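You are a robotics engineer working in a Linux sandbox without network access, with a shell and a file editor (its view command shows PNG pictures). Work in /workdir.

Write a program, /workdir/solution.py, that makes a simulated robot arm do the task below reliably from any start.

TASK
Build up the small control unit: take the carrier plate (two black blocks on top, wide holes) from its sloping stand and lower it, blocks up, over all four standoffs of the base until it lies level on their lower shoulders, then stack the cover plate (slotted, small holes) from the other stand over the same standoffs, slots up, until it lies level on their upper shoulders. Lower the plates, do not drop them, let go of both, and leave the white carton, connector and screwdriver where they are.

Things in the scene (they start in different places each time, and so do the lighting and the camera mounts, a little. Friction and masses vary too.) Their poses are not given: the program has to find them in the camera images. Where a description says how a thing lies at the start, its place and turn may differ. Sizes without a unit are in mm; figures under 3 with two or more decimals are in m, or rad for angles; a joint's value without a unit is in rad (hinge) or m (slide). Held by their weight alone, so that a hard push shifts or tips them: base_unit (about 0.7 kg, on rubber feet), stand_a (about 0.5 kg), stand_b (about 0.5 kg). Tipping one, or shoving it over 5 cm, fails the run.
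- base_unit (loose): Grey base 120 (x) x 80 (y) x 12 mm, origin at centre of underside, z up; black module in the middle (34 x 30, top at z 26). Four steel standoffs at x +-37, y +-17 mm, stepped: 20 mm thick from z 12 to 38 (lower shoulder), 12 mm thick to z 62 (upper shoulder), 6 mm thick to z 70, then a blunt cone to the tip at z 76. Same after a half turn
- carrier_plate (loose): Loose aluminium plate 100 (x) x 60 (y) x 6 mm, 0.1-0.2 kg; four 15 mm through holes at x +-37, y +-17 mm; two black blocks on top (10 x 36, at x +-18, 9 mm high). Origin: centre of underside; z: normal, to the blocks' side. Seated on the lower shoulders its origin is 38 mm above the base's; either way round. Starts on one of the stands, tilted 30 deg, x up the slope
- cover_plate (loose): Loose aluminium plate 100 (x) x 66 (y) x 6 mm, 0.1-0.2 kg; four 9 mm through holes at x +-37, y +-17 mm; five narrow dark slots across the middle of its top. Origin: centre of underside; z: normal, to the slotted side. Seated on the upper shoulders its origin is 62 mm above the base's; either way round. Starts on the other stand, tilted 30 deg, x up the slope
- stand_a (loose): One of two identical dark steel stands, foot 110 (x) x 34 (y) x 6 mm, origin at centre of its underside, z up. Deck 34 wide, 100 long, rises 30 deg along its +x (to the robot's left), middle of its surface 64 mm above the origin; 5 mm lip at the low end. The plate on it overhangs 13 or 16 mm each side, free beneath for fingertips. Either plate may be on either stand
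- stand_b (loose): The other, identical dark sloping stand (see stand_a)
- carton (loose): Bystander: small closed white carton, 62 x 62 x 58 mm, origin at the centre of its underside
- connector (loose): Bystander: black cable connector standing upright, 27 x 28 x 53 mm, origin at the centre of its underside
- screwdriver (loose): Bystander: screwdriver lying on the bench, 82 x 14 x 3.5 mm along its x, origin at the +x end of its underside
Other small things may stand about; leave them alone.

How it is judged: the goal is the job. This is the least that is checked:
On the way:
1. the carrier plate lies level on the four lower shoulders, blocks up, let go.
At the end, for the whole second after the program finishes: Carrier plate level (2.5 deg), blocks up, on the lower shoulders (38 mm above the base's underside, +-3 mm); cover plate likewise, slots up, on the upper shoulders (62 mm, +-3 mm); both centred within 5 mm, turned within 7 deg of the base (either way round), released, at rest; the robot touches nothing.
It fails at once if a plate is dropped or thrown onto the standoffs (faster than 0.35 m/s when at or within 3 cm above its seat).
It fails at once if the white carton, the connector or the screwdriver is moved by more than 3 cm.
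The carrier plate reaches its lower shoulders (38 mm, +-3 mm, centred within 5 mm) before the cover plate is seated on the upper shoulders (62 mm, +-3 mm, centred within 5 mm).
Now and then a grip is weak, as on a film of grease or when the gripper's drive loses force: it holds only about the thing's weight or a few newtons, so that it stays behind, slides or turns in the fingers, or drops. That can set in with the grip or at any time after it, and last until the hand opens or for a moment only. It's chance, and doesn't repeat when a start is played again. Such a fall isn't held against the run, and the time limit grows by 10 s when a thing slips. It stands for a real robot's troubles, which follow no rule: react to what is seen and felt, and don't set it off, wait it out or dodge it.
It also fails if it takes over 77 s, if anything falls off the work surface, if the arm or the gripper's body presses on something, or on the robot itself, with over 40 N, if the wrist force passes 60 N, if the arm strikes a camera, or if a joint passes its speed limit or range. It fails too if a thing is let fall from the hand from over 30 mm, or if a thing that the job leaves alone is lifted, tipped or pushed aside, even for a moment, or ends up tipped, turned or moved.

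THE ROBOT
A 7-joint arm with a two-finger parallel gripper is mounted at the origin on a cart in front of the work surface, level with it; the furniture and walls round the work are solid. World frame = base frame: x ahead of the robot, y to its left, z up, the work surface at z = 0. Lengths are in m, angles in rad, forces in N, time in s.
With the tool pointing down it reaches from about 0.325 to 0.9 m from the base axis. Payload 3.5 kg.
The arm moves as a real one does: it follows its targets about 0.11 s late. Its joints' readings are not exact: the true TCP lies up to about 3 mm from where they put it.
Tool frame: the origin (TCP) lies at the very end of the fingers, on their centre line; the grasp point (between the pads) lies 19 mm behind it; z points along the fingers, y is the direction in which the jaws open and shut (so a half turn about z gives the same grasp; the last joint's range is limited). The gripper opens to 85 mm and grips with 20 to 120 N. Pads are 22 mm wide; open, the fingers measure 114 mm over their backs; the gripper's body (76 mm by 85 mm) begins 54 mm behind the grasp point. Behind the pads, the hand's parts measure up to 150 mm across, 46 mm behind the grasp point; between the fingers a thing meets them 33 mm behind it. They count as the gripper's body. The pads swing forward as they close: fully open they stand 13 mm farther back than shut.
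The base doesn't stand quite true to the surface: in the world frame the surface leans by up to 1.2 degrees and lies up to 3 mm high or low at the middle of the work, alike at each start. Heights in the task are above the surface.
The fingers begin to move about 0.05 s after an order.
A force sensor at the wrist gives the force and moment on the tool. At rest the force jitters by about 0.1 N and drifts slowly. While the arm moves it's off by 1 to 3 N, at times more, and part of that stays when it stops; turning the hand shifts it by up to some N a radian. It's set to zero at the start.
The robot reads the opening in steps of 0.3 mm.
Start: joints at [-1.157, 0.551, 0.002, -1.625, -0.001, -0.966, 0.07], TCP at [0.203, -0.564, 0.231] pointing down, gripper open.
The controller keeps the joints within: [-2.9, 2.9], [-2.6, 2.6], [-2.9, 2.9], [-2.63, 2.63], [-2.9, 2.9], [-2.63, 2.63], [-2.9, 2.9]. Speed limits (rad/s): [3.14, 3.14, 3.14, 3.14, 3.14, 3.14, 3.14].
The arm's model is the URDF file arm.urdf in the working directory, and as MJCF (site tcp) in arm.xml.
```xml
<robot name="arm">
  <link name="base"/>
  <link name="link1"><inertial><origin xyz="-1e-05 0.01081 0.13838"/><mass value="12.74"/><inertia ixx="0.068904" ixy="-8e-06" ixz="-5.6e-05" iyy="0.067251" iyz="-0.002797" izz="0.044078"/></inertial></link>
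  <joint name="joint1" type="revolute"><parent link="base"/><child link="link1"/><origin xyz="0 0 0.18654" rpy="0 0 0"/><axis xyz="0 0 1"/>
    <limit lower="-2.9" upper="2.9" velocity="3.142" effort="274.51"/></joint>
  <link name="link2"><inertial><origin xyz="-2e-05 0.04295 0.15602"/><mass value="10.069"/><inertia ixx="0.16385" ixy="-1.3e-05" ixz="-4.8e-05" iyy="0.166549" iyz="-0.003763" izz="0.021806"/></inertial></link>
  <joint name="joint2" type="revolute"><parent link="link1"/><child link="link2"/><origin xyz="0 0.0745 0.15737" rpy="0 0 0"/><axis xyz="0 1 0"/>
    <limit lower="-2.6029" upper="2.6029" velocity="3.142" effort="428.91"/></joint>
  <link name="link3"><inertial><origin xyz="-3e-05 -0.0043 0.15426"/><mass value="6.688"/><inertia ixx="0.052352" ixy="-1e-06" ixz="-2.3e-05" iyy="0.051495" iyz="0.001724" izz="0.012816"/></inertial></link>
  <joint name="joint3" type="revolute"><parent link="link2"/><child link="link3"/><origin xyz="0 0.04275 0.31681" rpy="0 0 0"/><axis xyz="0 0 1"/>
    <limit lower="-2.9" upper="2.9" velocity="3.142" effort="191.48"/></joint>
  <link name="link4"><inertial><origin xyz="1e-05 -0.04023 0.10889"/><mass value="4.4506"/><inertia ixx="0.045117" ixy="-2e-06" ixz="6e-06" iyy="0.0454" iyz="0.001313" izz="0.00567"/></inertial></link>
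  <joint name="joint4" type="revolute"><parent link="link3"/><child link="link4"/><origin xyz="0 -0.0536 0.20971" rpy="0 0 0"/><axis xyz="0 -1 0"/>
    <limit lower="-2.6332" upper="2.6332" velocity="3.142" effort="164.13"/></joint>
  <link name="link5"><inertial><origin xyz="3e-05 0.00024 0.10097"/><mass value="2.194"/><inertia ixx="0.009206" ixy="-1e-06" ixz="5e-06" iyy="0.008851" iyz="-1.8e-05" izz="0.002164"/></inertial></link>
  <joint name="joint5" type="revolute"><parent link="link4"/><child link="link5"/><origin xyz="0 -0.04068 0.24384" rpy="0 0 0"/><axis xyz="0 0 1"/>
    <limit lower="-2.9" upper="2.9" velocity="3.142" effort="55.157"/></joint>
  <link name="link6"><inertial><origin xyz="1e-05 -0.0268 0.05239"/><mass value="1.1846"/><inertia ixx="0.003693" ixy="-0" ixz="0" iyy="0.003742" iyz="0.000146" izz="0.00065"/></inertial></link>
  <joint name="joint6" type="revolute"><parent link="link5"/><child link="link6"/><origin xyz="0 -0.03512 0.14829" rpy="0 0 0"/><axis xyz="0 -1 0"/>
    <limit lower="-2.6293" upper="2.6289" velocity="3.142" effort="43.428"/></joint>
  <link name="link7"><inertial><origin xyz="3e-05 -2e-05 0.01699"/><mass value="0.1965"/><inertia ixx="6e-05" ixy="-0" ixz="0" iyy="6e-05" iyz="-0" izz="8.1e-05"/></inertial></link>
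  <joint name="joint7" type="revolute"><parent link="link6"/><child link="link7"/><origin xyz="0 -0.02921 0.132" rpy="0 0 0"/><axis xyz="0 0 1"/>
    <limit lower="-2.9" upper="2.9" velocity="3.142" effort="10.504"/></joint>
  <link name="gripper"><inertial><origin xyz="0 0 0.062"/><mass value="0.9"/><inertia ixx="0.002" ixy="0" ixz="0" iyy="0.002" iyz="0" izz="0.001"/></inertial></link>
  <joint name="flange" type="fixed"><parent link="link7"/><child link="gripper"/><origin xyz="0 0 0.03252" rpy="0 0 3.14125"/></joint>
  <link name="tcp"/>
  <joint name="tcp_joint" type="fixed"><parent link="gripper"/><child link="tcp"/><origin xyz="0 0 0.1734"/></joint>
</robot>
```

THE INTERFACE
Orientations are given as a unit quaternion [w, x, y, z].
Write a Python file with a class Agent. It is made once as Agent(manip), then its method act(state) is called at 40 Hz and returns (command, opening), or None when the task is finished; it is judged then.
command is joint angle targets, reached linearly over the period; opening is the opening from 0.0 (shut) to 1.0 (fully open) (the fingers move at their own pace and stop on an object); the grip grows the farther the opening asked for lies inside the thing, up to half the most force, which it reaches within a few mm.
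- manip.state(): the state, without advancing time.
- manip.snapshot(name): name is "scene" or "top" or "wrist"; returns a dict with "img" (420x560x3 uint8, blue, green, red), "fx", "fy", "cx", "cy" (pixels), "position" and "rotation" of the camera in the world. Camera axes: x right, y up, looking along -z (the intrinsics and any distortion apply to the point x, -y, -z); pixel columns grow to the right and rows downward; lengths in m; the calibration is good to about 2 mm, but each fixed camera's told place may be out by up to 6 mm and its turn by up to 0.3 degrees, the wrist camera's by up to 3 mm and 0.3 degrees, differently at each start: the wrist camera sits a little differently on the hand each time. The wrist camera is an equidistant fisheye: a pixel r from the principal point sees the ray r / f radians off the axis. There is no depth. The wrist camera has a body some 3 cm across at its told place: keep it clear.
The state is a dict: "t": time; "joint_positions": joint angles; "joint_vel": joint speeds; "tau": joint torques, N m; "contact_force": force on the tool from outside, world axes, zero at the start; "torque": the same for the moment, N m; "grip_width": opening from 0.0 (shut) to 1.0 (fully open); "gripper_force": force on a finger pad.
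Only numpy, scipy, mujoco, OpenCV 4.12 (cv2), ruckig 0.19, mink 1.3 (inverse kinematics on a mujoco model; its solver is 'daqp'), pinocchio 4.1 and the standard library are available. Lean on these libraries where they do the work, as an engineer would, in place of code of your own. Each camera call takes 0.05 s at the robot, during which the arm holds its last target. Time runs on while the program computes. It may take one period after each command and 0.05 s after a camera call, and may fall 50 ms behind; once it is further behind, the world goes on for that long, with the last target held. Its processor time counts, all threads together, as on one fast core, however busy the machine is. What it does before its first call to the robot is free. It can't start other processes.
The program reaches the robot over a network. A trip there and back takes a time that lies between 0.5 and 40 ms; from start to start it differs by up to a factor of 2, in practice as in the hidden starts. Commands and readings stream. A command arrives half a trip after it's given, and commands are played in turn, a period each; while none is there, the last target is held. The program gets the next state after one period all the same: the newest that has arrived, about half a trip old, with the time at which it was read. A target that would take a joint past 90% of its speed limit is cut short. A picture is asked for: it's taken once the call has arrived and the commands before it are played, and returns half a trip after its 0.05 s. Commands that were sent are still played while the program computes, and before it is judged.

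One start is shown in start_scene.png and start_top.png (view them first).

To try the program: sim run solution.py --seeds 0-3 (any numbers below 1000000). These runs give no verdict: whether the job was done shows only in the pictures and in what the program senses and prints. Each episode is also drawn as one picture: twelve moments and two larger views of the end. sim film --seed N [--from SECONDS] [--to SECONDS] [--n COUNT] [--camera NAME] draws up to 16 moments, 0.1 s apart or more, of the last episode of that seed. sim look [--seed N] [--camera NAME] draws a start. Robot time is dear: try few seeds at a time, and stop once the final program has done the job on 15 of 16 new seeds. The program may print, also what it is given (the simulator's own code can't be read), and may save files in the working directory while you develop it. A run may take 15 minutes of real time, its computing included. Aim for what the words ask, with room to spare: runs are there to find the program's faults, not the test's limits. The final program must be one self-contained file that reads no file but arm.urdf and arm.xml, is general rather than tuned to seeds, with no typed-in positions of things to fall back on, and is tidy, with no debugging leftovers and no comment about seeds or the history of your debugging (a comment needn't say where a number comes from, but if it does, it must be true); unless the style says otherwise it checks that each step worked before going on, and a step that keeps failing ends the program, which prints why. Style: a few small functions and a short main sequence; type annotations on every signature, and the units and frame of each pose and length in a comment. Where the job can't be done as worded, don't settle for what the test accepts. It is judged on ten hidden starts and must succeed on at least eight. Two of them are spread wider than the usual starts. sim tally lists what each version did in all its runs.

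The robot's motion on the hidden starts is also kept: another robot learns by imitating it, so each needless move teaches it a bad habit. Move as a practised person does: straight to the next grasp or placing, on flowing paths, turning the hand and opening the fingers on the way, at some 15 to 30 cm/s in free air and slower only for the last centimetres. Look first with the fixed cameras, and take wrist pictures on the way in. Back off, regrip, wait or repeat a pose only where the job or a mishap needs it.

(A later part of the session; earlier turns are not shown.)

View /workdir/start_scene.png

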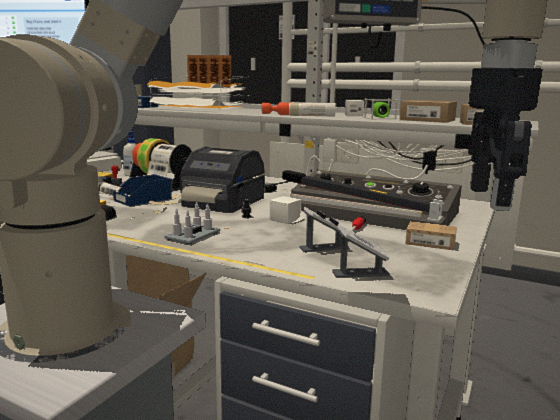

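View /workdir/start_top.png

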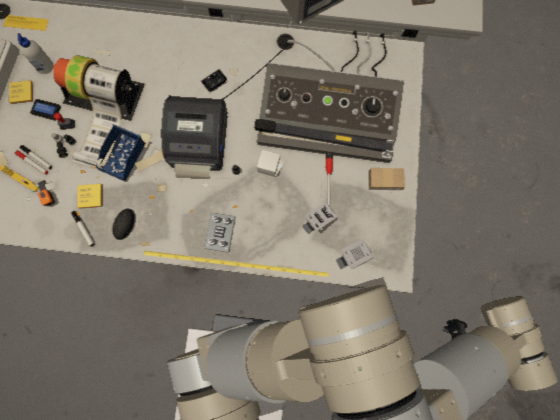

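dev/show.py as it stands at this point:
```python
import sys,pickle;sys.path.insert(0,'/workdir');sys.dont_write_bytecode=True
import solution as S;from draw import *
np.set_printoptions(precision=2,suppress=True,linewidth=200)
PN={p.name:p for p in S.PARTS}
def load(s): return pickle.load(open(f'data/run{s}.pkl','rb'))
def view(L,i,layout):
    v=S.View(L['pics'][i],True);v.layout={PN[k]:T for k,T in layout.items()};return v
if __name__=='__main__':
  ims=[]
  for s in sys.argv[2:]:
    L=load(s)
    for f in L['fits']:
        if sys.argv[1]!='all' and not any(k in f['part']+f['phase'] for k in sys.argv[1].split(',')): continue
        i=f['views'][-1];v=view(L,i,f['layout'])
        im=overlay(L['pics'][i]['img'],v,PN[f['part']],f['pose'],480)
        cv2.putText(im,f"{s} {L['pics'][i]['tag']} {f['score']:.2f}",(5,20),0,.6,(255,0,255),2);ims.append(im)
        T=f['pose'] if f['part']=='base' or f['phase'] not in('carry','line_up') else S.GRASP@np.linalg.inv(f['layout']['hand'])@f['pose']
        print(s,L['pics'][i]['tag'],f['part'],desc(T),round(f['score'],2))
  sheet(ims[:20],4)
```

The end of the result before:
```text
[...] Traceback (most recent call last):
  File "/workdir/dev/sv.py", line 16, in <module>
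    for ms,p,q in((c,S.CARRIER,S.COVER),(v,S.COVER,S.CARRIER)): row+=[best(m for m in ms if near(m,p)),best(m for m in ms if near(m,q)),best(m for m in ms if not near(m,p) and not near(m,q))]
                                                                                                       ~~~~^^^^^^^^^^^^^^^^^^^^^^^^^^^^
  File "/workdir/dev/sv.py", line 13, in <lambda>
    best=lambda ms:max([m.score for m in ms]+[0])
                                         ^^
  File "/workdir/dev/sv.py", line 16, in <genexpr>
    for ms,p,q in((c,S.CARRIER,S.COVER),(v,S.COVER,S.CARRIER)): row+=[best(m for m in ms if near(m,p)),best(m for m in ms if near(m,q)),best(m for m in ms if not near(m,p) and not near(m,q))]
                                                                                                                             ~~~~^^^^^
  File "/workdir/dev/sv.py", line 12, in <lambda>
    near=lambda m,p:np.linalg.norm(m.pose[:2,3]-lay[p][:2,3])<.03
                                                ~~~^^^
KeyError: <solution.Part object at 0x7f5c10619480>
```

```bash
cd /workdir; python - <<'E'
import sys;sys.path.insert(0,'dev')
from show import *
for s in (19,18):
    L=load(s);print([(round(x[0]['t'],1),round(x[0]['gripper_force']),round(x[0]['grip_width']*85,1)) for x in L['ticks'][::12] if x[4] in('line_up','lower')])
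d=pickle.load(open('data/start111.pkl','rb'));top,sc=S.View(d['top'],False),S.View(d['scene'],False)
for p in (S.CARRIER,S.COVER):
    for m in S.best_of(S.sightings(p,top,sc,.064,30*S.DEG,np.arange(-135,-15,9)*S.DEG),4): print(p.name,desc(m.pose),round(m.score,2))
    for y in(-.45,-.15): print([(m.pose[:2,3].round(2).tolist(),round(m.score,2)) for m in S.best_of([S.slide(p,S.pose_at((.54,y,.064),a*S.DEG,30*S.DEG),top,62) for a in range(-135,-15,9)],7)])
sheet([cv2.resize(d[k]['img'][130:330,170:450],None,fx=3,fy=3,interpolation=cv2.INTER_CUBIC) for k in('top','scene')],2)
E
```

View /workdir/dev/a.png

```text
[(5.1, 64, 58.0), (5.4, 64, 58.0), (5.7, 0, 61.4), (9.8, 65, 58.0), (10.1, 40, 58.7), (10.4, 40, 58.7), (10.7, 40, 58.7), (11.0, 40, 58.7), (11.3, 40, 58.7), (11.7, 40, 58.7), (12.0, 40, 58.7), (12.3, 40, 58.7), (12.6, 40, 58.7), (12.9, 40, 58.7), (13.2, 40, 58.7), (13.5, 40, 58.7), (18.2, 44, 64.5), (18.5, 39, 64.5), (18.8, 39, 64.5), (19.1, 39, 64.5), (19.4, 39, 64.5), (19.7, 39, 64.5), (20.0, 39, 64.5), (20.3, 39, 64.5), (20.6, 39, 64.5), (20.9, 39, 64.5), (21.2, 39, 64.5), (21.5, 39, 64.5), (21.8, 39, 64.5)]
[(5.2, 63, 58.0), (5.5, 64, 57.7), (5.8, 64, 57.7), (6.1, 64, 57.7), (6.4, 64, 57.7), (6.7, 64, 57.7), (7.0, 64, 57.7), (7.4, 64, 57.7), (7.7, 64, 57.7), (8.0, 64, 57.7), (8.3, 64, 57.7), (8.6, 64, 57.7), (8.9, 64, 57.7), (13.5, 67, 63.8), (18.0, 66, 63.8), (18.3, 16, 65.2), (18.6, 16, 65.2), (18.9, 16, 65.2), (19.2, 16, 65.2), (19.5, 16, 65.2), (19.8, 16, 65.2), (20.1, 16, 65.2), (20.4, 16, 65.2), (20.8, 16, 65.2), (21.1, 16, 65.2), (21.4, 16, 65.2), (21.6, 16, 65.2), (21.9, 16, 65.2), (22.2, 16, 65.2)]
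carrier plate [ 583.5 -215.    65.1] ypr [-46.53  29.98  -0.77] 0.73
carrier plate [ 577.9 -219.1   64.7] ypr [-55.69  29.98  -0.86] 0.72
carrier plate [ 583.  -215.4   65.2] ypr [-47.03  29.54  -5.47] 0.62
carrier plate [ 432.2 -272.1   63.6] ypr [-77.43  29.88  -2.7 ] 0.52
[([0.36, -0.47], 0.17), ([0.71, -0.26], 0.17), ([0.43, -0.27], 0.15), ([0.57, -0.26], 0.15), ([0.44, -0.27], 0.14), ([0.69, -0.26], 0.14), ([0.37, -0.36], 0.13)]
[([0.58, -0.22], 0.26), ([0.58, -0.22], 0.22), ([0.68, -0.02], 0.2), ([0.58, -0.22], 0.2), ([0.7, 0.01], 0.19), ([0.43, -0.27], 0.18), ([0.71, -0.16], 0.18)]
cover plate [ 439.9 -271.8   62. ] ypr [-99.22  29.99  -0.12] 0.42
cover plate [731.2 162.6  63.3] ypr [-86.13  29.95   1.94] 0.39
cover plate [ 711.6 -160.3   63.2] ypr [-84.65  29.9    2.68] 0.36
cover plate [ 711.1 -160.7   63.9] ypr [-78.07  29.86  -3.03] 0.36
[([0.36, -0.47], 0.19), ([0.7, -0.26], 0.18), ([0.43, -0.27], 0.16), ([0.44, -0.27], 0.16), ([0.48, -0.27], 0.16), ([0.69, -0.26], 0.15), ([0.37, -0.36], 0.14)]
[([0.71, -0.16], 0.22), ([0.71, -0.16], 0.19), ([0.71, -0.16], 0.19), ([0.71, -0.03], 0.19), ([0.7, -0.03], 0.18), ([0.61, -0.23], 0.17), ([0.7, -0.03], 0.16)]
```

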